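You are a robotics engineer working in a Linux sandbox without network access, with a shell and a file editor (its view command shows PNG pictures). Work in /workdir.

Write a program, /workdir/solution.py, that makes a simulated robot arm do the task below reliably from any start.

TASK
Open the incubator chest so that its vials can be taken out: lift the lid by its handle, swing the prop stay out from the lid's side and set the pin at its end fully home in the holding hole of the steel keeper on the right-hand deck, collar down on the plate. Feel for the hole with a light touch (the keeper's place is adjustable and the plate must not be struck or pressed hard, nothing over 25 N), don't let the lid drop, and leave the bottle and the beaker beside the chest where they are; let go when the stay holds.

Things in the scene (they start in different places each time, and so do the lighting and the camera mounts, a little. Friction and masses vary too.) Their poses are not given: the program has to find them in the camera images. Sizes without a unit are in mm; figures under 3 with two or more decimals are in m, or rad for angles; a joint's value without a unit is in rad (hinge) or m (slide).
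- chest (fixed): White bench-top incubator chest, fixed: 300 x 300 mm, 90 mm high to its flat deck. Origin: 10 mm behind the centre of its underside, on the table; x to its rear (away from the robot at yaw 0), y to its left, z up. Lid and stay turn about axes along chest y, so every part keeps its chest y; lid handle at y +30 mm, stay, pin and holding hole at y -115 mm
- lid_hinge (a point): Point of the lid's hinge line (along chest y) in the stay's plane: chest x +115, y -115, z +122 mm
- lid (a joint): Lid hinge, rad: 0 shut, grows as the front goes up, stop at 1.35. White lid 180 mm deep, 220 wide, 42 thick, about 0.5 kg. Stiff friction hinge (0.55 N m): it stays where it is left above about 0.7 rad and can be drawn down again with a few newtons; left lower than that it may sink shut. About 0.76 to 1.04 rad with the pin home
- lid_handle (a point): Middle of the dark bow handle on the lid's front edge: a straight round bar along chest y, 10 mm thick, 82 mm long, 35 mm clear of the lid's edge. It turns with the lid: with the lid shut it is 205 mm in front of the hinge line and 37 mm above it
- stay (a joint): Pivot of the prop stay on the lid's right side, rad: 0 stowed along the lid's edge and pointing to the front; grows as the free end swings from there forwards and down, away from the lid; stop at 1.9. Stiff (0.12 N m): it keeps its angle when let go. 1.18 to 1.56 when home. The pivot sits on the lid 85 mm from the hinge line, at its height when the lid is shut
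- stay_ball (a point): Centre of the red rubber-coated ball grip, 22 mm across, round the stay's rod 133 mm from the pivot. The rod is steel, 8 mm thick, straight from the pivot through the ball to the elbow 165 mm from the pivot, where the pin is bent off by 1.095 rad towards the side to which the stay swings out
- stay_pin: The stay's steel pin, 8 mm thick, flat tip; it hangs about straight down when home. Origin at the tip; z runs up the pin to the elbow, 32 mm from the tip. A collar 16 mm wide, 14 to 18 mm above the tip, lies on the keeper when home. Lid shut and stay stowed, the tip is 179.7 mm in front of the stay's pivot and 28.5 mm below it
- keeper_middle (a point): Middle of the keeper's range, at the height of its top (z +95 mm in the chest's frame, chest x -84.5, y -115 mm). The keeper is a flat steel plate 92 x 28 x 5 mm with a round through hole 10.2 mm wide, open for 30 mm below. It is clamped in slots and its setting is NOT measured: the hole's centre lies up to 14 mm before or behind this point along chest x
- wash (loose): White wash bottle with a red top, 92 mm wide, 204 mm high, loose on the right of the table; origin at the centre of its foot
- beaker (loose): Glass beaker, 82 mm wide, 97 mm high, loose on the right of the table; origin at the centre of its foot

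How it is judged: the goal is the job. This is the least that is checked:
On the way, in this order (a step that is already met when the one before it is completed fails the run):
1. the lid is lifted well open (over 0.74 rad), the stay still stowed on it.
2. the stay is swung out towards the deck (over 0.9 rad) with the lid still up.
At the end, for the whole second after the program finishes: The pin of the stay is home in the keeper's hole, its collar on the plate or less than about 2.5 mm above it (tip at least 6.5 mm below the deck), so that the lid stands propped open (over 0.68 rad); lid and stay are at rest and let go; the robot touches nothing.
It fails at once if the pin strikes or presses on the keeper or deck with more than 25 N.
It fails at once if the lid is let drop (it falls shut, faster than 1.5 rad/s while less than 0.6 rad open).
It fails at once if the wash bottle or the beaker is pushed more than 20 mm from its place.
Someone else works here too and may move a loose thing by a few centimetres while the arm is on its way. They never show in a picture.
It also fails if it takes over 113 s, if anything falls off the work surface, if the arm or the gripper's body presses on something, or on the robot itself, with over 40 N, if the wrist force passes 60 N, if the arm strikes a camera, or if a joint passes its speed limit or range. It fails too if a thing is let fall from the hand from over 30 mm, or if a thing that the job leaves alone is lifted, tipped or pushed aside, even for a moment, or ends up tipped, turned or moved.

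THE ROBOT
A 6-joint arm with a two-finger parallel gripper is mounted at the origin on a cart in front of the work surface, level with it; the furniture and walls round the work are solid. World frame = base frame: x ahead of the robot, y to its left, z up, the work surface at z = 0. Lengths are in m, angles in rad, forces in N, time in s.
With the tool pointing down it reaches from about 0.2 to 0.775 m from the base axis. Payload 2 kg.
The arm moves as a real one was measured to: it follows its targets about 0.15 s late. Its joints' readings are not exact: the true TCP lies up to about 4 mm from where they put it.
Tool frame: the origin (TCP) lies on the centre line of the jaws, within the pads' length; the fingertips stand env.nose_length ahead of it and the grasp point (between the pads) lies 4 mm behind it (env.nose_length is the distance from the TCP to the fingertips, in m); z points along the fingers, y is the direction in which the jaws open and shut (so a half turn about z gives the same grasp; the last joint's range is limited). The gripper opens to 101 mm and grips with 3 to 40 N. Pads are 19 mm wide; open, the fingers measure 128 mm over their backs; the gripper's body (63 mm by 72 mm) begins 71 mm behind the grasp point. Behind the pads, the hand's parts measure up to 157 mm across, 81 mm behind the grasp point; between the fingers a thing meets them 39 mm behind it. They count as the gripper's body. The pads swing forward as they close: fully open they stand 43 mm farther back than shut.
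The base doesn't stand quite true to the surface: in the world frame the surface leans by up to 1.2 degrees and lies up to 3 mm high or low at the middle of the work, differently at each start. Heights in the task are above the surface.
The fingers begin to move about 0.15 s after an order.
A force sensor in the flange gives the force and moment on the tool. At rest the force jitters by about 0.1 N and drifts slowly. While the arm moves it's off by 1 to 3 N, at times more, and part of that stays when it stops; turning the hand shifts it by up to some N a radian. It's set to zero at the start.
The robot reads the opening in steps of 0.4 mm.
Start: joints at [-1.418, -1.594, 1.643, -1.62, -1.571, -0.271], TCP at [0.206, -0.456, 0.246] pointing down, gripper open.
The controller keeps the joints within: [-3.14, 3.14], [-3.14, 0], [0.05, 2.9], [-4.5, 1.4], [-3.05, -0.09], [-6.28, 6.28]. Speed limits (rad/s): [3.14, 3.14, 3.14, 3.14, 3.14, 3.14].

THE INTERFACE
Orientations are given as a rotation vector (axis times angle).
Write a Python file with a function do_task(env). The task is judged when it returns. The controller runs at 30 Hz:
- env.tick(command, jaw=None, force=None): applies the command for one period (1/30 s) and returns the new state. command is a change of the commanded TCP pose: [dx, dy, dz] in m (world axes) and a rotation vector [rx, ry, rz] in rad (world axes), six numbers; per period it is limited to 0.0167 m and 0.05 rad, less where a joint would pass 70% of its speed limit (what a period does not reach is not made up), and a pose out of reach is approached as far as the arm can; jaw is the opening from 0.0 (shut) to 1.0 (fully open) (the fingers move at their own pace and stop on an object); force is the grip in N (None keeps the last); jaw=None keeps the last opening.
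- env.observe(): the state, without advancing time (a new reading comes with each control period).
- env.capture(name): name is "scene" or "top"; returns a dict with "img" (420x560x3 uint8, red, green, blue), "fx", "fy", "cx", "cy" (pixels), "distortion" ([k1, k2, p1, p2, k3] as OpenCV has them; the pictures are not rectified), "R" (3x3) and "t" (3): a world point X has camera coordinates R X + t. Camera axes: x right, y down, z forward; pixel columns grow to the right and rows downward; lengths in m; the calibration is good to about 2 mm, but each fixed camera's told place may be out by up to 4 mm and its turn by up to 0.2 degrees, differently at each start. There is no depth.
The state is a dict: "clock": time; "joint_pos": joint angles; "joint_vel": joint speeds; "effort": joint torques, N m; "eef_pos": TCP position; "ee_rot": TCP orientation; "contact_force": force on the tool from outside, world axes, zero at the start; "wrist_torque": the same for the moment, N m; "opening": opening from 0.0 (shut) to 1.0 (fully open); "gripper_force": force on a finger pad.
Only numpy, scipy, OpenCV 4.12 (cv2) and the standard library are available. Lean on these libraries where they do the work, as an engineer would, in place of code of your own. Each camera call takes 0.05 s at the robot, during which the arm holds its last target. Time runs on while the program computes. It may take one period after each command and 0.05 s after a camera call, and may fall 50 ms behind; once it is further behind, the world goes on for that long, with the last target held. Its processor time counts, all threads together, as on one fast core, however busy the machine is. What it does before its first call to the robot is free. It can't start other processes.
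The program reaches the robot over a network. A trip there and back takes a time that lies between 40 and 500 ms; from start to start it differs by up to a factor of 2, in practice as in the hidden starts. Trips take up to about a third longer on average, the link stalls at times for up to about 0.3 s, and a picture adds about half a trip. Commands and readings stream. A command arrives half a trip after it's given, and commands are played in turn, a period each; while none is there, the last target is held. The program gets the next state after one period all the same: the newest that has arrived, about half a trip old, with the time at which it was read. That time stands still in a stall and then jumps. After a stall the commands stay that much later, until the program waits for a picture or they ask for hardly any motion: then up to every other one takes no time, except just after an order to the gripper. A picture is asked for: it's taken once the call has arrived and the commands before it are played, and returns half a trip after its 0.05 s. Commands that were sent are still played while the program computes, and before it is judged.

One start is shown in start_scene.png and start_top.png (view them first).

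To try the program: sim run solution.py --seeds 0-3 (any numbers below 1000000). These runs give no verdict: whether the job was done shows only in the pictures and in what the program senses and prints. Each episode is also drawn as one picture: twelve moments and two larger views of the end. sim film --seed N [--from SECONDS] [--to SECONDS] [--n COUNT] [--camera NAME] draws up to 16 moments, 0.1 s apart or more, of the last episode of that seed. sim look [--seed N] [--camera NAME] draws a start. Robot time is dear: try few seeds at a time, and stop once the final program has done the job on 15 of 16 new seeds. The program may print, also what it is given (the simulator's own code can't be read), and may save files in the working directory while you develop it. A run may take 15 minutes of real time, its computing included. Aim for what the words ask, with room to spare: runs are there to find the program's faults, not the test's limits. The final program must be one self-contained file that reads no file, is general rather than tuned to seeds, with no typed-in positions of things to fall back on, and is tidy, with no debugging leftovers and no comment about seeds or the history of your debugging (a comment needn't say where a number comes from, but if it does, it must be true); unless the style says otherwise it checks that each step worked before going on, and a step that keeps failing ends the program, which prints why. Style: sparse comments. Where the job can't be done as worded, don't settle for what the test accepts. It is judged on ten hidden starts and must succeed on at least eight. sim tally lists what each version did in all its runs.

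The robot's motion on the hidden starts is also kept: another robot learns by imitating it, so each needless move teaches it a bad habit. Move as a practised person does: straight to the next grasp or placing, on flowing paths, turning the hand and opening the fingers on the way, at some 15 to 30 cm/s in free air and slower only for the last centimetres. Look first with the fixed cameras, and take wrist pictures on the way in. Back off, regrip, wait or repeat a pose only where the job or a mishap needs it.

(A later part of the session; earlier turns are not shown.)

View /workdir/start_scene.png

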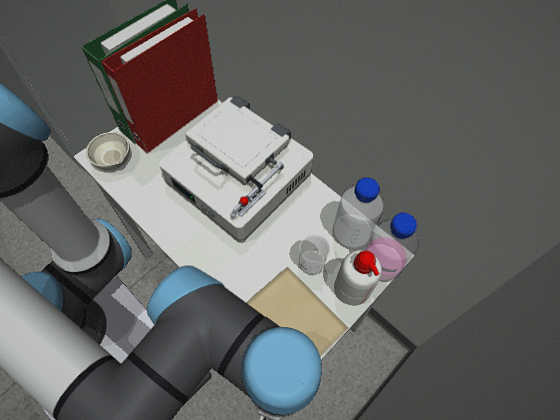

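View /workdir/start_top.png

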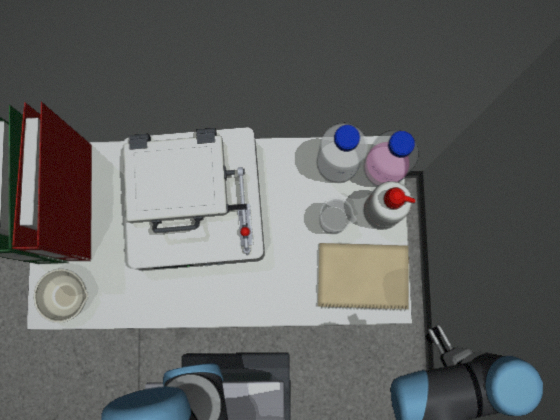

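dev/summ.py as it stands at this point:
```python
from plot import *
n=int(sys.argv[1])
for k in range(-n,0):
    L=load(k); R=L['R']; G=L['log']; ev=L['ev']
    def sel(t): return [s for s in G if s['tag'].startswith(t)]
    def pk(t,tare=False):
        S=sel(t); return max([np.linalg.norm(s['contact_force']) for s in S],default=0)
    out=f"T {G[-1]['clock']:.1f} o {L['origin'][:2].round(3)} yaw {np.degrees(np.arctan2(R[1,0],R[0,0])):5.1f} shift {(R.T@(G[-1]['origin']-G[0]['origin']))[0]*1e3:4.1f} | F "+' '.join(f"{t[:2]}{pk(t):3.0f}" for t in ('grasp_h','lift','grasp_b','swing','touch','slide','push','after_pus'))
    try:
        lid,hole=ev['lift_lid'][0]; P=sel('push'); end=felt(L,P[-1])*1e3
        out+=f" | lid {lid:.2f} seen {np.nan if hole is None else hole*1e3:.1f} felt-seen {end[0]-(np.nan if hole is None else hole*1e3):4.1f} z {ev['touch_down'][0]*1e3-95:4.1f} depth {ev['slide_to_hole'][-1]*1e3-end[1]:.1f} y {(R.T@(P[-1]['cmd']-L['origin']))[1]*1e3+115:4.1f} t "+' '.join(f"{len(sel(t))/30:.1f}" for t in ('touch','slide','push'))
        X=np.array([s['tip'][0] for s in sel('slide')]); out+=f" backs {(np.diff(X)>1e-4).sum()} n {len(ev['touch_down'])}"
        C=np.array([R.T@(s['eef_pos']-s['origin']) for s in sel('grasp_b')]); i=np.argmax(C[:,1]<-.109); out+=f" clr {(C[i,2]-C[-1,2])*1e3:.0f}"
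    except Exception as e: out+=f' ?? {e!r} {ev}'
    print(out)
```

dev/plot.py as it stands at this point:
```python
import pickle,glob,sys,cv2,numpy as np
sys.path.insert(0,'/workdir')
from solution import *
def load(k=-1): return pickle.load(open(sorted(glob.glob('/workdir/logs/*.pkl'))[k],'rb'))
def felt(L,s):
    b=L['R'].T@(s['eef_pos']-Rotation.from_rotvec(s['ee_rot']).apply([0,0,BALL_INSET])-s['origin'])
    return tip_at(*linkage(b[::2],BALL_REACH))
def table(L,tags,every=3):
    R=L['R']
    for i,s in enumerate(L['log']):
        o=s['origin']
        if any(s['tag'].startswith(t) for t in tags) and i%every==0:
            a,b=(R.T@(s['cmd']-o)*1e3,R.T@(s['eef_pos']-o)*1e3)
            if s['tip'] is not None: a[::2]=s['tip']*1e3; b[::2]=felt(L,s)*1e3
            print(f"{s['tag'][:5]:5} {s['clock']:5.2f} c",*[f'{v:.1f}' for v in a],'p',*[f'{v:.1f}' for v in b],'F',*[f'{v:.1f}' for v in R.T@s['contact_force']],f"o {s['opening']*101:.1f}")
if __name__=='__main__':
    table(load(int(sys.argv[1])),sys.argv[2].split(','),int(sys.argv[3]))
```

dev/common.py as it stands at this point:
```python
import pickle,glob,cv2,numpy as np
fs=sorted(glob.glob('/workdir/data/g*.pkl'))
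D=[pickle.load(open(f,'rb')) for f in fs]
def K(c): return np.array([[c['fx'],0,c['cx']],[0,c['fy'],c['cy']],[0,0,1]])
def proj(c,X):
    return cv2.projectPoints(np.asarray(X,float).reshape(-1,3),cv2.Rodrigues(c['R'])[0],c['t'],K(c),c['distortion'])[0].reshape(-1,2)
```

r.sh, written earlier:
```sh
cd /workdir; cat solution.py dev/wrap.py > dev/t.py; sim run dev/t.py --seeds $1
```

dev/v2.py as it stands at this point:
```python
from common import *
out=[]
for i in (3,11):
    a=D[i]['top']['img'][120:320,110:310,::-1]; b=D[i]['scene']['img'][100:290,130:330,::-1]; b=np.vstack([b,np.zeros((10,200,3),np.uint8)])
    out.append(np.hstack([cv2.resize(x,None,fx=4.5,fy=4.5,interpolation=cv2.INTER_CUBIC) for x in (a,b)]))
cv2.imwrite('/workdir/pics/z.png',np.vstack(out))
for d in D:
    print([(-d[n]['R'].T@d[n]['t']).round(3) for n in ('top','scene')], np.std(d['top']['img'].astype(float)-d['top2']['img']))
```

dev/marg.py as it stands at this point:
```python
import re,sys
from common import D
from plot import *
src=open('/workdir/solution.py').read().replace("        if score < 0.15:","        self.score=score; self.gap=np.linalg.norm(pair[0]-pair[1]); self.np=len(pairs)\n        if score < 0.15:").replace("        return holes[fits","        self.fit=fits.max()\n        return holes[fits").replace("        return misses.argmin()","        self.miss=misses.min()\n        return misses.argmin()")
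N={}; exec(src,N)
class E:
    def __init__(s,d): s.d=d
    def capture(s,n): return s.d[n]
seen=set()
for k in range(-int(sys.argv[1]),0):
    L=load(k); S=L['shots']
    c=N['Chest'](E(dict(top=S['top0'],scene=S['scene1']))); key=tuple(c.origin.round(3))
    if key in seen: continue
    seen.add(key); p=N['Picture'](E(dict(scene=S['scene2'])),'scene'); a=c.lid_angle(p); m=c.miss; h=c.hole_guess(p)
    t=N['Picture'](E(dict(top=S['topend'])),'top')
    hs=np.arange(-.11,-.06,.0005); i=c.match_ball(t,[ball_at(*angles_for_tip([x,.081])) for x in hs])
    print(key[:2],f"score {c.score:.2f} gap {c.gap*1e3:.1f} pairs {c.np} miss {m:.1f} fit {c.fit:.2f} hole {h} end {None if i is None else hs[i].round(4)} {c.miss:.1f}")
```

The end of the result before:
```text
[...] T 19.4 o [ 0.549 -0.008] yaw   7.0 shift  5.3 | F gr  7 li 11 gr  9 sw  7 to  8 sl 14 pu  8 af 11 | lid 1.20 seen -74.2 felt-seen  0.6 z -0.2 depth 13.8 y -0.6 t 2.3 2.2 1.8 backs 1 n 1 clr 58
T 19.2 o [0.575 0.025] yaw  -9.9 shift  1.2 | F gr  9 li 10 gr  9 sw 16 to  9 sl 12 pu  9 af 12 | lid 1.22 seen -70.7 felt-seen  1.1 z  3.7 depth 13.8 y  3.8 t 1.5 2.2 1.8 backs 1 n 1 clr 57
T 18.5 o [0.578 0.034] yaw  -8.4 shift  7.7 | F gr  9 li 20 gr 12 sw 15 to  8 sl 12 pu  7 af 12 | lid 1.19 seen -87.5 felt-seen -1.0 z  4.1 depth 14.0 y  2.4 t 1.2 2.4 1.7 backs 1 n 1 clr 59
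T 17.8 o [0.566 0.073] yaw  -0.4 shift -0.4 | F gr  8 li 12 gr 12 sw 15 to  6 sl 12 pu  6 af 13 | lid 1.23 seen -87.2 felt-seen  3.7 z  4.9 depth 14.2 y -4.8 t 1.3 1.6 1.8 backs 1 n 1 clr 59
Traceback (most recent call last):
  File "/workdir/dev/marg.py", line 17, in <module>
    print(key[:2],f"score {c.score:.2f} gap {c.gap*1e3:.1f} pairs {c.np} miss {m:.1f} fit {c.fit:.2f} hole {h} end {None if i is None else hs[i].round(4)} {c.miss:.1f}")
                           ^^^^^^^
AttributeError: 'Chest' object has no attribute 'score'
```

```bash
cd /workdir; sed -i 's/score < 0.15:/score < 0.1:/g' dev/marg.py; sh dev/r.sh 106-115 | grep -vE "drawn|printed|lift_lid"; python3 dev/summ.py 10; python3 dev/marg.py 16 | sed 's/np.float64//g'
cat > dev/ends.py <<'E'
from plot import *
from common import proj
ims=[]
for k in range(-16,0):
    L=load(k); c=L['shots']['topend']; u,v=proj(c,L['origin']+L['R']@[0,-.03,.15])[0].astype(int)
    ims.append(cv2.resize(c['img'][v-85:v+85,u-85:u+85,::-1],None,fx=2.5,fy=2.5,interpolation=cv2.INTER_CUBIC))
cv2.imwrite('/workdir/pics/z.png',np.vstack([np.hstack(ims[i:i+4]) for i in range(0,16,4)]))
E
python3 dev/ends.py
```

View /workdir/pics/z.png

```text
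seed 106: ran (20.52 s)
  peaks (forces smoothed over 0.04 s; joint_speed as a share of its limit): {'wrist_N': 20.02, 'joint_speed': 0.5}
    the lid stands propped on the stay
seed 107: ran (20.04 s)
  peaks (forces smoothed over 0.04 s; joint_speed as a share of its limit): {'wrist_N': 13.93, 'joint_speed': 0.5}
    the lid stands propped on the stay
seed 108: ran (19.22 s)
  peaks (forces smoothed over 0.04 s; joint_speed as a share of its limit): {'wrist_N': 19.55, 'joint_speed': 0.51}
    the lid stands propped on the stay
seed 109: ran (21.34 s)
  peaks (forces smoothed over 0.04 s; joint_speed as a share of its limit): {'wrist_N': 19.51, 'joint_speed': 0.51}
    the lid stands propped on the stay
seed 110: ran (21.2 s)
  peaks (forces smoothed over 0.04 s; joint_speed as a share of its limit): {'wrist_N': 19.05, 'joint_speed': 0.51}
    the lid stands propped on the stay
seed 111: ran (21.85 s)
  peaks (forces smoothed over 0.04 s; joint_speed as a share of its limit): {'wrist_N': 14.01, 'joint_speed': 0.52}
    the lid stands propped on the stay
seed 112: ran (21.59 s)
  peaks (forces smoothed over 0.04 s; joint_speed as a share of its limit): {'wrist_N': 17.8, 'joint_speed': 0.58}
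    the lid stands propped on the stay
seed 113: ran (19.13 s)
  peaks (forces smoothed over 0.04 s; joint_speed as a share of its limit): {'wrist_N': 13.53, 'joint_speed': 0.52}
    the lid stands propped on the stay
seed 114: ran (21.0 s)
  peaks (forces smoothed over 0.04 s; joint_speed as a share of its limit): {'wrist_N': 14.73, 'joint_speed': 0.5}
    the lid stands propped on the stay
seed 115: ran (19.97 s)
  peaks (forces smoothed over 0.04 s; joint_speed as a share of its limit): {'wrist_N': 13.93, 'joint_speed': 0.5}
    the lid stands propped on the stay
10 run
T 17.3 o [0.573 0.028] yaw  -3.3 shift  4.1 | F gr  5 li 20 gr 15 sw 13 to  6 sl 11 pu  5 af 11 | lid 1.21 seen -90.5 felt-seen  4.8 z  2.3 depth 14.2 y  3.3 t 1.4 1.2 1.7 backs 1 n 1 clr 59
T 19.3 o [0.56  0.052] yaw  -3.7 shift  5.7 | F gr  4 li 20 gr  9 sw 14 to  9 sl 11 pu  5 af 11 | lid 1.20 seen -79.7 felt-seen  0.5 z  3.1 depth 14.2 y  3.2 t 1.5 2.1 1.8 backs 1 n 1 clr 58
T 18.2 o [0.569 0.014] yaw   4.6 shift  4.5 | F gr  7 li 11 gr 11 sw 16 to 10 sl 14 pu  9 af 13 | lid 1.21 seen -84.0 felt-seen -1.2 z  4.3 depth 14.1 y  3.9 t 1.0 2.4 1.7 backs 1 n 1 clr 59
T 18.7 o [ 0.579 -0.029] yaw  -1.1 shift  0.8 | F gr 11 li 20 gr  8 sw  5 to  5 sl 10 pu  6 af 10 | lid 1.23 seen -70.2 felt-seen  3.6 z -0.6 depth 13.9 y  0.3 t 2.4 1.5 1.7 backs 1 n 1 clr 59
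T 19.1 o [0.578 0.018] yaw  -0.3 shift  6.5 | F gr  9 li 22 gr 14 sw 18 to  9 sl 15 pu  9 af 14 | lid 1.20 seen -90.5 felt-seen  2.6 z -0.5 depth 14.2 y  2.0 t 2.4 1.8 1.9 backs 1 n 1 clr 60
T 17.2 o [ 0.537 -0.015] yaw   1.8 shift -0.0 | F gr  9 li 12 gr 14 sw 13 to  7 sl 14 pu  6 af 12 | lid 1.23 seen -85.2 felt-seen  2.9 z  3.2 depth 14.1 y -2.6 t 1.2 1.6 1.6 backs 1 n 1 clr 57
T 19.6 o [ 0.54  -0.015] yaw   2.6 shift  1.2 | F gr 11 li 13 gr 16 sw 16 to  8 sl 13 pu  7 af 14 | lid 1.22 seen -75.7 felt-seen  1.8 z  2.3 depth 13.9 y  1.4 t 2.1 2.1 2.0 backs 1 n 1 clr 60
T 19.7 o [0.539 0.053] yaw -10.3 shift  4.1 | F gr  8 li 16 gr 15 sw 14 to  7 sl 12 pu  6 af 11 | lid 1.21 seen -96.2 felt-seen -0.9 z -0.9 depth 13.9 y  0.5 t 2.1 2.7 1.8 backs 1 n 1 clr 58
T 19.0 o [ 0.566 -0.014] yaw   4.0 shift  4.5 | F gr  9 li 16 gr 17 sw 15 to  7 sl 13 pu  7 af 13 | lid 1.21 seen -80.2 felt-seen  1.2 z -0.5 depth 14.1 y -1.7 t 2.3 2.0 1.8 backs 1 n 1 clr 60
T 18.1 o [0.57  0.029] yaw   6.2 shift  2.0 | F gr  3 li 13 gr 13 sw 13 to  6 sl 12 pu  5 af 10 | lid 1.22 seen -99.0 felt-seen -0.5 z  1.5 depth 13.7 y  1.3 t 1.5 2.2 1.5 backs 1 n 1 clr 60
((0.54), (0.026)) score 0.26 gap 8.1 pairs 1 miss 0.1 fit 0.85 hole -0.07824999999999999 end -0.079 0.4
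((0.575), (0.007)) score 0.24 gap 1.8 pairs 1 miss 2.3 fit 0.89 hole -0.09025 end -0.0905 0.1
((0.544), (-0.009)) score 0.26 gap 15.9 pairs 1 miss 1.2 fit 0.94 hole -0.07424999999999998 end -0.074 0.3
((0.574), (0.025)) score 0.21 gap 5.0 pairs 1 miss 0.9 fit 0.97 hole -0.07074999999999998 end -0.0705 0.4
((0.57), (0.035)) score 0.26 gap 3.9 pairs 1 miss 0.4 fit 0.92 hole -0.0875 end -0.087 0.2
((0.566), (0.073)) score 0.23 gap 5.4 pairs 1 miss 0.6 fit 0.91 hole -0.08725 end -0.086 0.1
((0.569), (0.028)) score 0.28 gap 4.7 pairs 1 miss 1.7 fit 0.86 hole -0.0905 end -0.0915 0.3
((0.555), (0.052)) score 0.31 gap 7.1 pairs 1 miss 3.3 fit 0.92 hole -0.07974999999999999 end -0.0815 0.6
((0.565), (0.014)) score 0.26 gap 1.6 pairs 1 miss 1.6 fit 0.89 hole -0.08399999999999999 end -0.0835 0.3
((0.578), (-0.029)) score 0.33 gap 5.5 pairs 1 miss 0.2 fit 0.96 hole -0.07024999999999998 end -0.0715 0.1
((0.571), (0.018)) score 0.27 gap 5.9 pairs 1 miss 1.2 fit 0.90 hole -0.0905 end -0.092 0.2
((0.537), (-0.015)) score 0.25 gap 6.1 pairs 1 miss 1.0 fit 0.94 hole -0.08524999999999999 end -0.0855 0.1
((0.539), (-0.015)) score 0.32 gap 1.8 pairs 1 miss 2.0 fit 0.95 hole -0.07574999999999998 end -0.076 0.0
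((0.535), (0.054)) score 0.27 gap 7.6 pairs 1 miss 1.7 fit 0.95 hole -0.09625 end -0.0965 0.2
((0.561), (-0.014)) score 0.21 gap 9.0 pairs 1 miss 1.7 fit 0.88 hole -0.08024999999999999 end -0.0815 0.1
((0.567), (0.028)) score 0.18 gap 2.7 pairs 1 miss 0.9 fit 0.90 hole -0.099 end -0.099 0.1
```

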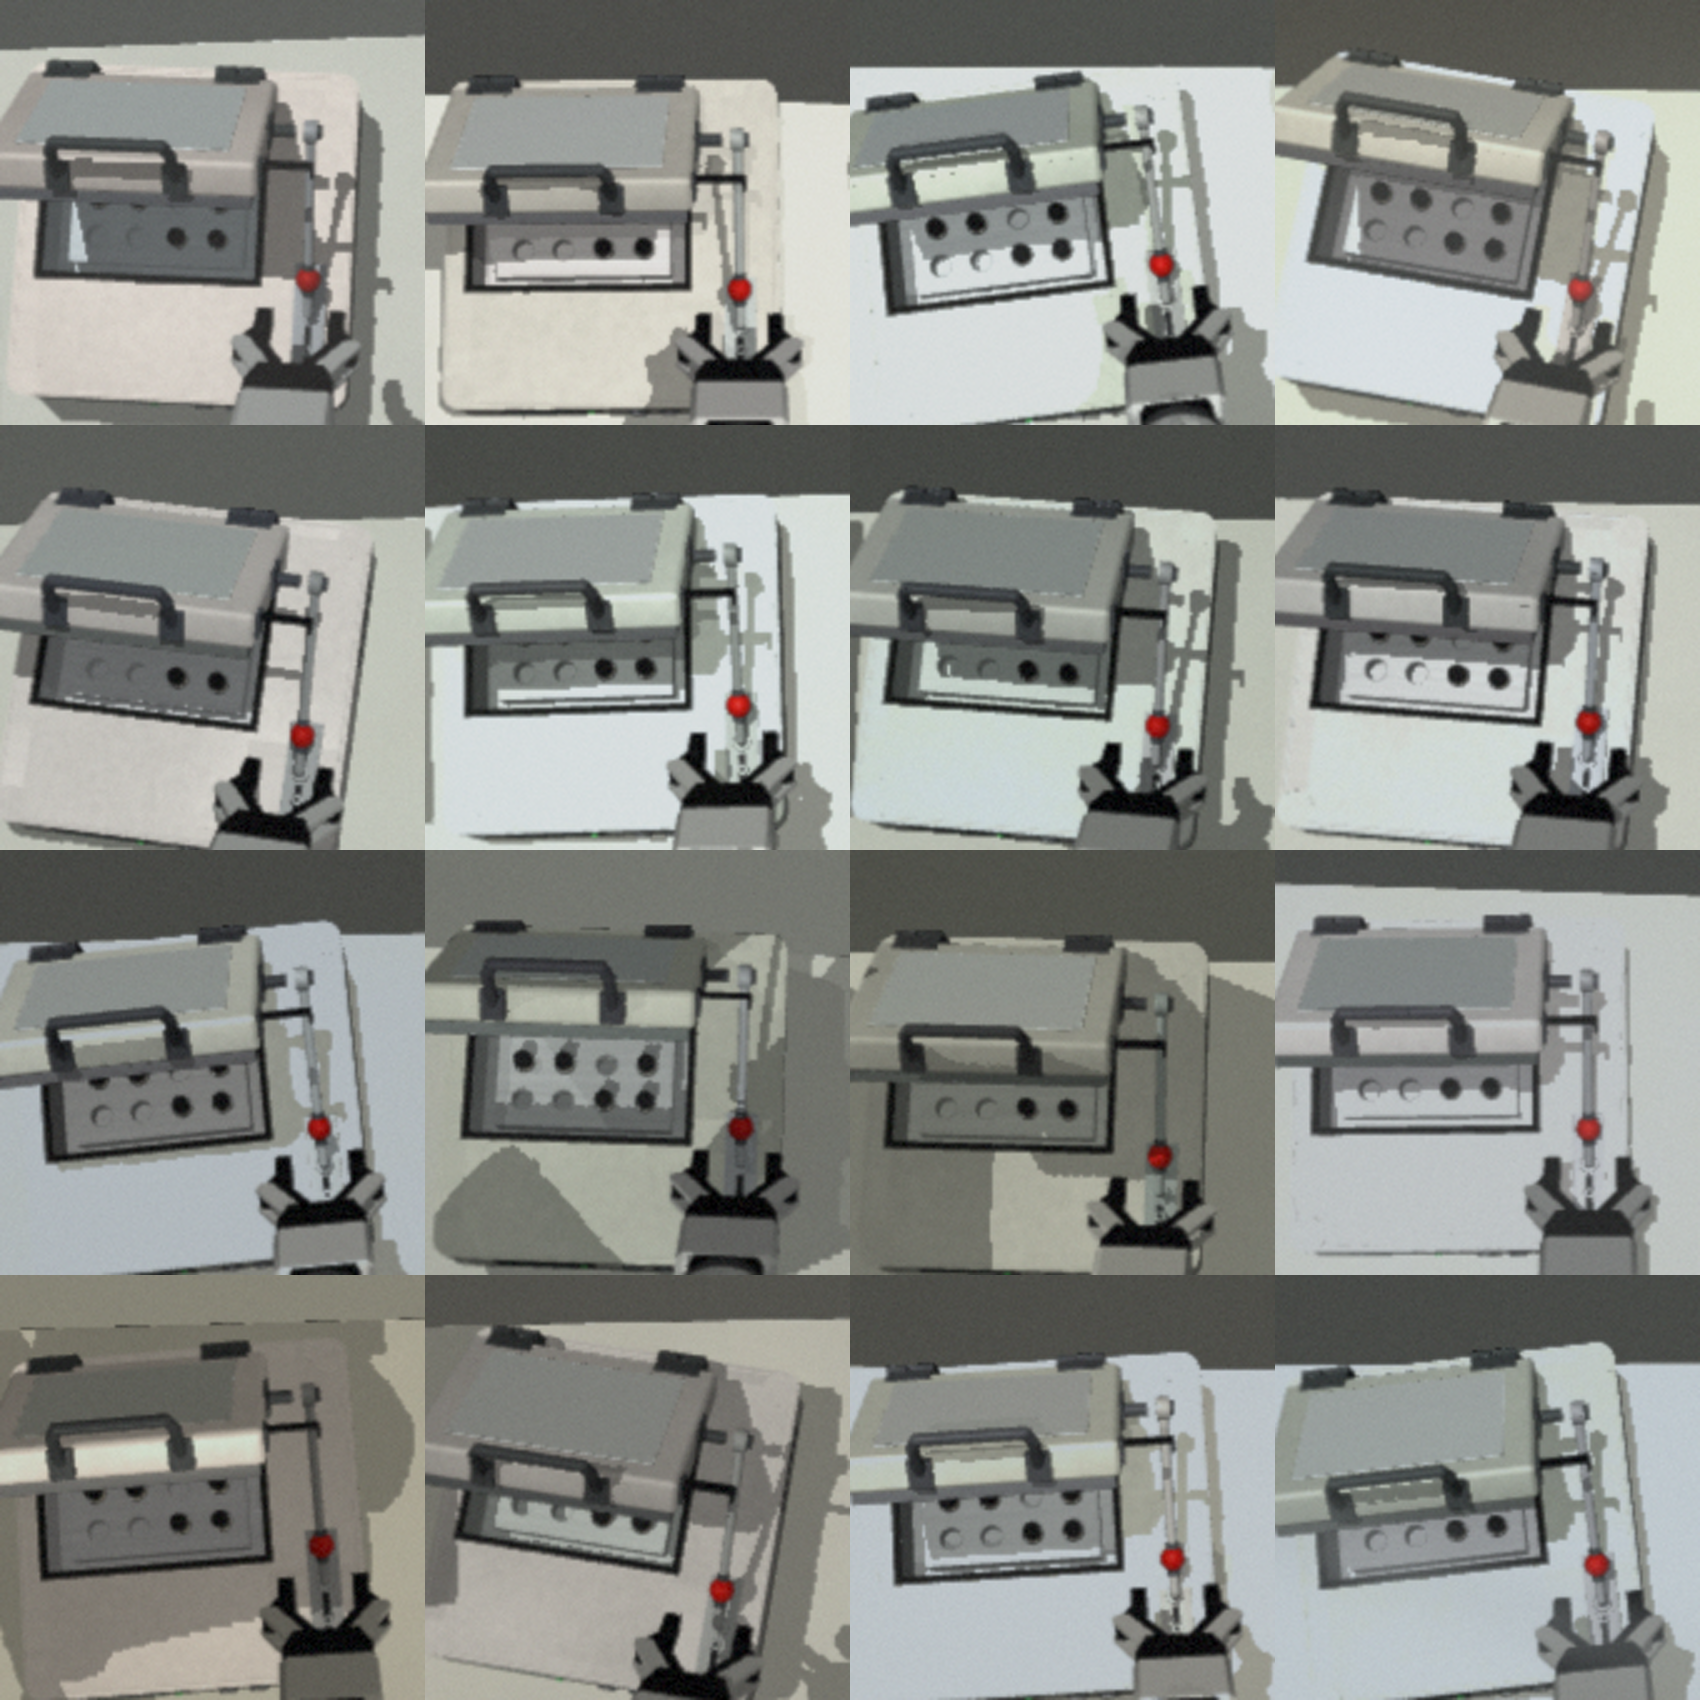

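```bash
cd /workdir; sim run solution.py --seeds 112; cp $(ls -t pics/film_*_112.png | head -1) pics/z.png; sed -n '1,36p;185,480p' solution.py; sim tally | tail -25
```

View /workdir/pics/z.png

```text
seed 112: ran (21.32 s)
  peaks (forces smoothed over 0.04 s; joint_speed as a share of its limit): {'wrist_N': 17.8, 'joint_speed': 0.58}
  printed:
    the lid stands propped on the stay
seed 112 drawn, picture: /workdir/pics/film_47_112.png
1 run
"""Open the incubator chest and prop its lid with the stay.

Lengths are in m. A lid or stay angle is measured from chest -x towards chest +z.
"""
import cv2
import numpy as np
from scipy.interpolate import BSpline
from scipy.ndimage import map_coordinates
from scipy.spatial.transform import Rotation, Slerp

DT = 1 / 30
JAW_SPAN = 0.101
TRIES = 3

HINGE = np.array([0.115, 0.122])
HANDLE_Y, STAY_Y = 0.030, -0.115
PIVOT_REACH, BALL_REACH, ELBOW_REACH = 0.085, 0.133, 0.165
PIN_LENGTH, PIN_BEND, PIN_DEPTH = 0.032, 1.095, 0.014
KEEPER_X, KEEPER_PLAY, PLATE_Z = -0.0845, 0.014, 0.095
BAR_SIZE, BALL_SIZE = 0.010, 0.022

LID_OPEN = 1.23
BAR_TILT, BALL_TILT = (0.73, 0.21), (0.03, 0.61)  # hand's lean from upright, at start and end
BAR_INSET, BALL_INSET = (0.010, 0.004), 0.006  # how far behind the TCP each is held
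BAR_GRIP, BALL_GRIP = 5.0, 7.0  # light, so that the pads slip before anything is forced
OPENING = 0.046
HOVER, RUN_UP = 0.007, 0.007  # the pin arrives this far above the plate and behind the hole
TOUCH, MAX_FORCE = 4.0, 35.0


class Mishap(Exception):
    """A step did not work and may be tried again."""


class Abort(Exception):
    """It is not safe to go on."""
        shade = np.log(picture.brightness(self.as_seen(picture, grid)))
        groove = (np.minimum(shade[:-12], shade[12:]) - shade[6:-6]).max(0)
        holes = KEEPER_X + np.arange(-KEEPER_PLAY - 0.002, KEEPER_PLAY + 0.002, 0.00025)
        slots = abs(abs(xs - holes[:, None]) - 0.026) < 0.016
        fits = np.corrcoef(groove, slots)[0, 1:]
        return holes[fits.argmax()] if fits.max() > 0.6 else None


# ---------------------------------------------------------------- motion

def smoothstep(t):
    t = np.clip(t, 0, 1)
    return t * t * (3 - 2 * t)


def pace(length, speed, rise=0.6, fall=0.9):
    """Share of a path covered after each period, with eased start and stop."""
    scale = np.clip(np.sqrt(2 * length / (speed * (rise + fall))), 0.4, 1)
    rise, fall = scale * rise, scale * fall
    duration = length / (scale * speed) + (rise + fall) / 2
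    t = np.arange(DT / 2, duration, DT)
    covered = np.cumsum(smoothstep(t / rise) * smoothstep((duration - t) / fall))
    return covered / covered[-1]


class Arm:
    def __init__(self, env):
        self.env = env
        self.synchronise()

    def synchronise(self):
        """Take the pose read at rest as the commanded one."""
        self.state = self.env.observe()
        self.pos = np.array(self.state["eef_pos"])
        self.rot = Rotation.from_rotvec(self.state["ee_rot"])

    @property
    def opening(self):
        return self.state["opening"] * JAW_SPAN

    def touches(self, size):
        return self.state["gripper_force"] > 1.5 and self.opening > size - 0.004

    def holds(self, size):
        return self.touches(size) and self.opening < size + 0.005

    def behind(self, distance):
        return self.pos - self.rot.apply([0, 0, distance])

    def step(self, pos=None, rot=None, opening=None, grip=None):
        shift = np.zeros(3) if pos is None else pos - self.pos
        twist = np.zeros(3) if rot is None else (rot * self.rot.inv()).as_rotvec()
        shift *= 0.016 / max(np.linalg.norm(shift), 0.016)
        twist *= 0.048 / max(np.linalg.norm(twist), 0.048)
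        self.pos, self.rot = self.pos + shift, Rotation.from_rotvec(twist) * self.rot
        jaw = None if opening is None else opening / JAW_SPAN
        self.state = self.env.tick(np.r_[shift, twist], jaw=jaw, force=grip)
        if np.linalg.norm(self.state["contact_force"]) > MAX_FORCE:
            raise Abort("the hand met too much resistance")

    def wait(self, seconds, until=lambda: False):
        for _ in range(round(seconds / DT)):
            if until():
                return True
            self.step()
        return until()

    def glide(self, points, speed, rot=None, turning=(0.0, 0.9), opening=None, then_grip=None):
        """Move along the rounded polyline through `points`; `then_grip` closes the jaws on arrival."""
        corners = np.array([self.pos, *points])
        order = min(3, len(points))
        knots = np.r_[[0] * order, np.linspace(0, 1, len(corners) - order + 1), [1] * order]
        curve = BSpline(knots, corners, order)
        u = np.linspace(0, 1, 300)
        arc = np.r_[0, np.cumsum(np.linalg.norm(np.diff(curve(u), axis=0), axis=1))]
        path = curve(np.interp(pace(arc[-1], speed) * arc[-1], arc, u))
        turn = Slerp([0, 1], Rotation.concatenate([self.rot, self.rot if rot is None else rot]))
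        rots = turn(smoothstep((np.linspace(0, 1, len(path)) - turning[0]) / (turning[1] - turning[0])))
        for i, pos in enumerate(path):
            closing = then_grip is not None and i == len(path) - 3
            self.step(pos, rots[i], 0.0 if closing else opening, then_grip if closing else None)
            opening = None

    def release(self):
        self.step(opening=OPENING)
        self.wait(0.2)

    def withdraw(self, distance):
        self.release()
        self.glide([self.behind(distance)], 0.2)

    def back_off(self):
        self.withdraw(0.05)
        self.wait(0.8)
        self.synchronise()


class Stay:
    """The stay, held by its ball and steered by the pin's tip (chest x, z)."""

    def __init__(self, arm, chest):
        self.arm, self.chest = arm, chest
        self.y = STAY_Y
        self.tip = None
        self.zero = np.zeros(2)

    def ball(self):
        state = self.arm.state
        return self.chest.held_point(state["eef_pos"], Rotation.from_rotvec(state["ee_rot"]), BALL_INSET)

    def felt_angles(self):
        return linkage(self.ball()[::2], BALL_REACH)

    def felt_tip(self):
        return tip_at(*self.felt_angles())

    def force(self):
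        """Force along chest x, and upwards across the rod, where the lid's friction does not show."""
        lid, stay = self.felt_angles()
        force = (self.arm.state["contact_force"] @ self.chest.axes)[::2]
        return np.array([force[0], force @ heading(lid - stay + np.pi / 2)]) - self.zero

    def put(self, lid, stay, tilt=BALL_TILT[1]):
        # The stay cannot yield sideways, so the hand follows its plane.
        side = self.arm.state["contact_force"] @ self.chest.axes[:, 1]
        off_centre = max(self.arm.opening - BALL_SIZE, 0) / 2 * np.clip(side / 5, -1, 1)
        self.y += (self.ball()[1] + side / 13000 + off_centre - self.y) * DT / 0.3
        ball, hand = ball_at(lid, stay), self.chest.hand(tilt)
        ball[1] = self.y
        self.tip = tip_at(lid, stay)
        self.arm.step(self.chest.tcp(ball, hand, BALL_INSET), hand)

    def creep(self, vx, vz, lead=0.002):
        """One period at a tip velocity, never more than `lead` ahead of the (late) reading."""
        if not self.arm.holds(BALL_SIZE):
            raise Abort("the ball slipped from the fingers")
        velocity = np.array([vx, vz])
        room = np.maximum(lead - np.sign(velocity) * (self.tip - self.felt_tip()), 0)
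        self.put(*angles_for_tip(self.tip + np.clip(velocity * DT, -room, room)))

    def carry(self, tip, speed):
        start = self.tip
        for share in pace(np.linalg.norm(tip - start), speed, 0.3, 0.3):
            self.put(*angles_for_tip(start + share * (tip - start)))


# ---------------------------------------------------------------- the job

def grasp_handle(arm, chest):
    hand = chest.hand(BAR_TILT[0], jaws_along_x=True)
    goal, axis = chest.tcp(handle_at(0), hand, BAR_INSET[0]), hand.apply([0, 0, 1])
    far = np.linalg.norm(goal - arm.pos) > 0.15
    via = [goal - 0.07 * axis + [0, 0, 0.05], goal - 0.07 * axis] if far else []
    arm.glide([*via, goal], 0.28, hand, opening=OPENING, then_grip=BAR_GRIP)
    if not arm.wait(1.5, lambda: arm.touches(BAR_SIZE)):
        arm.back_off()
        raise Mishap("the fingers did not close on the handle")


def lift_lid(arm, chest):
    """Lift the lid and let go of it; returns its angle and a guess at the hole's place."""
    for share in pace(0.208 * LID_OPEN, 0.16, 0.8, 0.8):
        hand = chest.hand(np.interp(share, [0, 1], BAR_TILT), jaws_along_x=True)
        # Letting the bar run out along the pads keeps it from wedging between them.
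        inset = np.interp((1 - share)**2, [0, 1], BAR_INSET[::-1])
        arm.step(chest.tcp(handle_at(share * LID_OPEN), hand, inset), hand)
    if not arm.holds(BAR_SIZE):
        raise Abort("the handle slipped from the fingers")
    arm.release()
    lid, hole = attempt(inspect_open_lid, chest)
    # The bar was centred between the jaws, which tells where the chest is for the arm.
    jaws = arm.rot.apply([0, 1, 0])
    chest.origin = chest.origin + jaws * (jaws @ (arm.pos - chest.tcp(handle_at(lid), arm.rot, 0)))
    return lid, hole


def inspect_open_lid(chest):
    picture = Picture(chest.env, "scene")
    lid = chest.lid_angle(picture)
    if lid is None:
        raise Mishap("the lid is not seen standing open with the stay stowed")
    return lid, chest.hole_guess(picture)


def grasp_ball(arm, chest, lid):
    hand = chest.hand(BALL_TILT[0])
    goal, axis = chest.tcp(ball_at(lid, 0), hand, BALL_INSET), hand.apply([0, 0, 1])
    far = np.linalg.norm(goal - arm.pos) > 0.10
    via = [arm.behind(0.07), goal - 0.09 * axis, goal - 0.065 * axis] if far else []
    arm.glide([*via, goal], 0.16, hand, turning=(0.12, 0.86), then_grip=BALL_GRIP)
    if not arm.wait(1.5, lambda: arm.touches(BALL_SIZE)):
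        arm.back_off()
        raise Mishap("the fingers did not close on the stay's ball")


def swing_stay(stay, lid, start_x):
    for _ in range(round(2 / DT)):
        if stay.arm.holds(BALL_SIZE):
            break
        stay.put(lid, 0, BALL_TILT[0])  # only one finger is on the ball yet
    end_lid, end_stay = angles_for_tip([start_x, PLATE_Z + HOVER])
    for share in pace(BALL_REACH * end_stay, 0.16, 0.7, 0.9):
        stay.put(lid + (end_lid - lid) * share**2, end_stay * share, np.interp(share, [0, 1], BALL_TILT))
    if not stay.arm.holds(BALL_SIZE):
        raise Abort("the ball slipped from the fingers")


def touch_down(stay):
    """Lower the pin until it meets something; returns the tip's height there."""
    forces = []
    while stay.tip[1] > PLATE_Z - PIN_DEPTH - 0.008 and len(forces) < 12 / DT:
        stay.creep(0, -0.006, 0.0022)
        forces.append(stay.force())
        if len(forces) < 14:
            continue
        # The sensor's offset wanders, so contact is a rise over the recent readings.
        unloaded = np.median(forces[-20:-7], axis=0)
        if min(forces[-1][1], forces[-2][1]) - unloaded[1] > TOUCH:
            stay.zero = stay.zero + unloaded
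            level = stay.felt_tip()[1]
            stay.tip[1] = level - 0.0015
            return level
    raise Abort("the pin met nothing where the keeper should be")


def slide_to_hole(stay, level, end_x):
    """Draw the pin forward under a light press until it sinks; returns the plate's level there."""
    sliding = True
    for _ in range(round(18 / DT)):
        (pull, press), (x, z) = stay.force(), stay.felt_tip()
        if z < level - 0.002:
            return level
        if pull > 6 and z > level - 0.0001 and level < PLATE_Z - 0.004:
            # Caught this low without sinking: it is in up to the collar already.
            stay.tip[0] = x
            return level + PIN_DEPTH
        if x < end_x:
            break
        if press > (0.25 if sliding else 0.6) * TOUCH and z > level - 0.0005:
            sliding, level = True, max(z, level - 0.0005 * DT)
            stay.creep(-0.005, 0.0001 * (press - TOUCH), 0.0025)
        else:
            if sliding:
                # The reading is late: return to just past where the pin lost the plate.
                sliding, stay.tip[0] = False, x - 0.0008
            if press > TOUCH:
                level -= 0.0005 * DT
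            stay.creep(0, -0.005 if press < TOUCH else 0, 0.0022)
    return None


def push_home(stay, level):
    """Lower the pin in the hole until the collar lies on the plate; False if it is blocked sooner."""
    entry_x, blocked = stay.tip[0], 0.0
    for _ in range(round(8 / DT)):
        if blocked > 1.5 or stay.tip[1] < level - PIN_DEPTH - 0.006:
            break
        (pull, press), z = stay.force(), stay.felt_tip()[1]
        vx = 0.0001 * pull - 0.4 * (stay.tip[0] - entry_x)
        if press > TOUCH:
            stay.tip[1] = max(stay.tip[1], z - 0.001)
            stay.creep(vx, 0)
            if level - z > PIN_DEPTH - 0.0015:
                return True
            blocked += DT
        elif level - stay.tip[1] < PIN_DEPTH - 0.001:
            stay.creep(vx, -0.014, np.clip(level - z, 0.002, 0.006))
        else:
            stay.creep(vx, -0.004, 0.002)
    return False


def seat_pin(stay, hole):
    rear_x, front_x = KEEPER_X + KEEPER_PLAY + RUN_UP, KEEPER_X - KEEPER_PLAY - RUN_UP
    end_x = front_x if hole is None else hole - RUN_UP - 0.003
    for tries_left in reversed(range(TRIES)):
        level = touch_down(stay)
        if level < PLATE_Z - 0.008:  # it went straight in, down to the collar
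            return
        found = slide_to_hole(stay, level, end_x)
        if found is not None and push_home(stay, found):
            return
        print("the pin did not go home")
        clear = max(level, PLATE_Z) + HOVER
        stay.carry(np.array([stay.tip[0], clear]), 0.03)
        if tries_left:
            stay.carry(np.array([rear_x, clear]), 0.05)
            rear_x, end_x = rear_x + 0.003, front_x
    raise Abort("the pin could not be set in the keeper's hole")


def check_propped(chest, hole_x):
    home = ball_at(*angles_for_tip([hole_x, PLATE_Z - PIN_DEPTH]))
    if chest.match_ball(Picture(chest.env, "top"), [home]) is None:
        raise Mishap("the stay is not seen standing in the keeper")

versions 1-3: 14 runs
version 4, dev/t.py: 3 runs, on seeds 0,8,11; peak wrist force 19 N, highest fall 0 mm, largest shift of a thing to be left alone 0 mm
version 5, dev/probe.py: 1 runs, on seeds 3; peak wrist force 18 N, highest fall 0 mm, largest shift of a thing to be left alone 0 mm
version 6, dev/t.py: 3 runs, on seeds 0,9-10; peak wrist force 20 N, highest fall 0 mm, largest shift of a thing to be left alone 0 mm
version 7, dev/f.py: 1 runs, on seeds 3; peak wrist force 18 N, highest fall 0 mm, largest shift of a thing to be left alone 0 mm
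version 8, dev/f.py: 1 runs, on seeds 9; peak wrist force 20 N, highest fall 0 mm, largest shift of a thing to be left alone 0 mm
version 9, dev/f.py: 1 runs, on seeds 8; peak wrist force 12 N, highest fall 0 mm, largest shift of a thing to be left alone 0 mm
version 10, dev/f.py: 1 runs, on seeds 9; peak wrist force 14 N, highest fall 0 mm, largest shift of a thing to be left alone 0 mm
version 11, dev/f.py: 1 runs, on seeds 10; peak wrist force 14 N, highest fall 0 mm, largest shift of a thing to be left alone 0 mm
version 12, dev/t.py: 3 runs, on seeds 1-2,4; peak wrist force 19 N, highest fall 0 mm, largest shift of a thing to be left alone 0 mm
version 13, dev/f.py: 1 runs, on seeds 10; peak wrist force 20 N, highest fall 0 mm, largest shift of a thing to be left alone 0 mm
version 14, dev/t.py: 16 runs, on seeds 100-115; peak wrist force 20 N, highest fall 0 mm, largest shift of a thing to be left alone 0 mm
version 15, solution.py as it stands: 1 runs, on seeds 112; peak wrist force 18 N, highest fall 0 mm, largest shift of a thing to be left alone 0 mm
```

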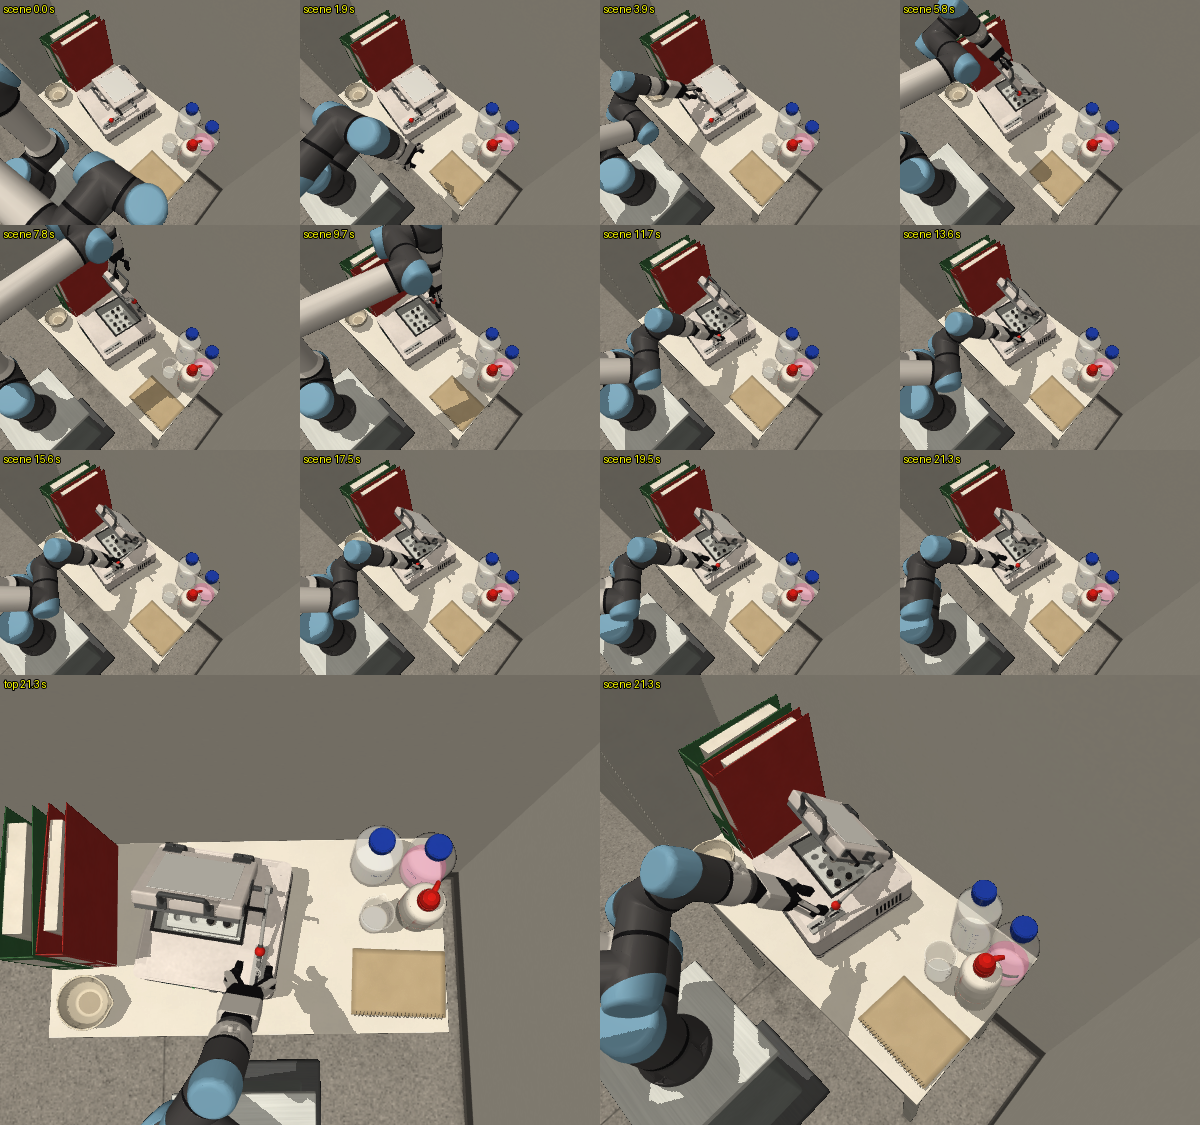

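```bash
cd /workdir; cp solution.py dev/tested.py
sed -i 's/^Lengths are in m. A lid or stay angle is measured from chest -x towards chest +z./Lengths are in m, angles in rad. A heading is measured from chest -x towards chest +z./; s/keeps it from wedging between them/eases its wedging between them/' solution.py; diff dev/tested.py solution.py
python3 -c "
import ast
a,b=(ast.parse(open(f).read()) for f in ('solution.py','dev/tested.py'))
print([ast.dump(x) for x in a.body[1:]]==[ast.dump(x) for x in b.body[1:]])"; tail -26 solution.py
```

```text
3c3
< Lengths are in m. A lid or stay angle is measured from chest -x towards chest +z.
---
> Lengths are in m, angles in rad. A heading is measured from chest -x towards chest +z.
348c348
<         # Letting the bar run out along the pads keeps it from wedging between them.
---
>         # Letting the bar run out along the pads eases its wedging between them.
True


def attempt(step, *args):
    for _ in range(TRIES):
        try:
            return step(*args)
        except Mishap as mishap:
            print(mishap)
    raise Abort(f"that went wrong {TRIES} times")


def do_task(env):
    try:
        chest = attempt(Chest, env)
        arm = Arm(env)
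        attempt(grasp_handle, arm, chest)
        lid, hole = lift_lid(arm, chest)
        attempt(grasp_ball, arm, chest, lid)
        stay = Stay(arm, chest)
        swing_stay(stay, lid, (KEEPER_X + KEEPER_PLAY if hole is None else hole) + RUN_UP)
        seat_pin(stay, hole)
        arm.withdraw(0.08)
        attempt(check_propped, chest, stay.tip[0])
        print("the lid stands propped on the stay")
    except Abort as reason:
        print(f"stopped: {reason}")
```

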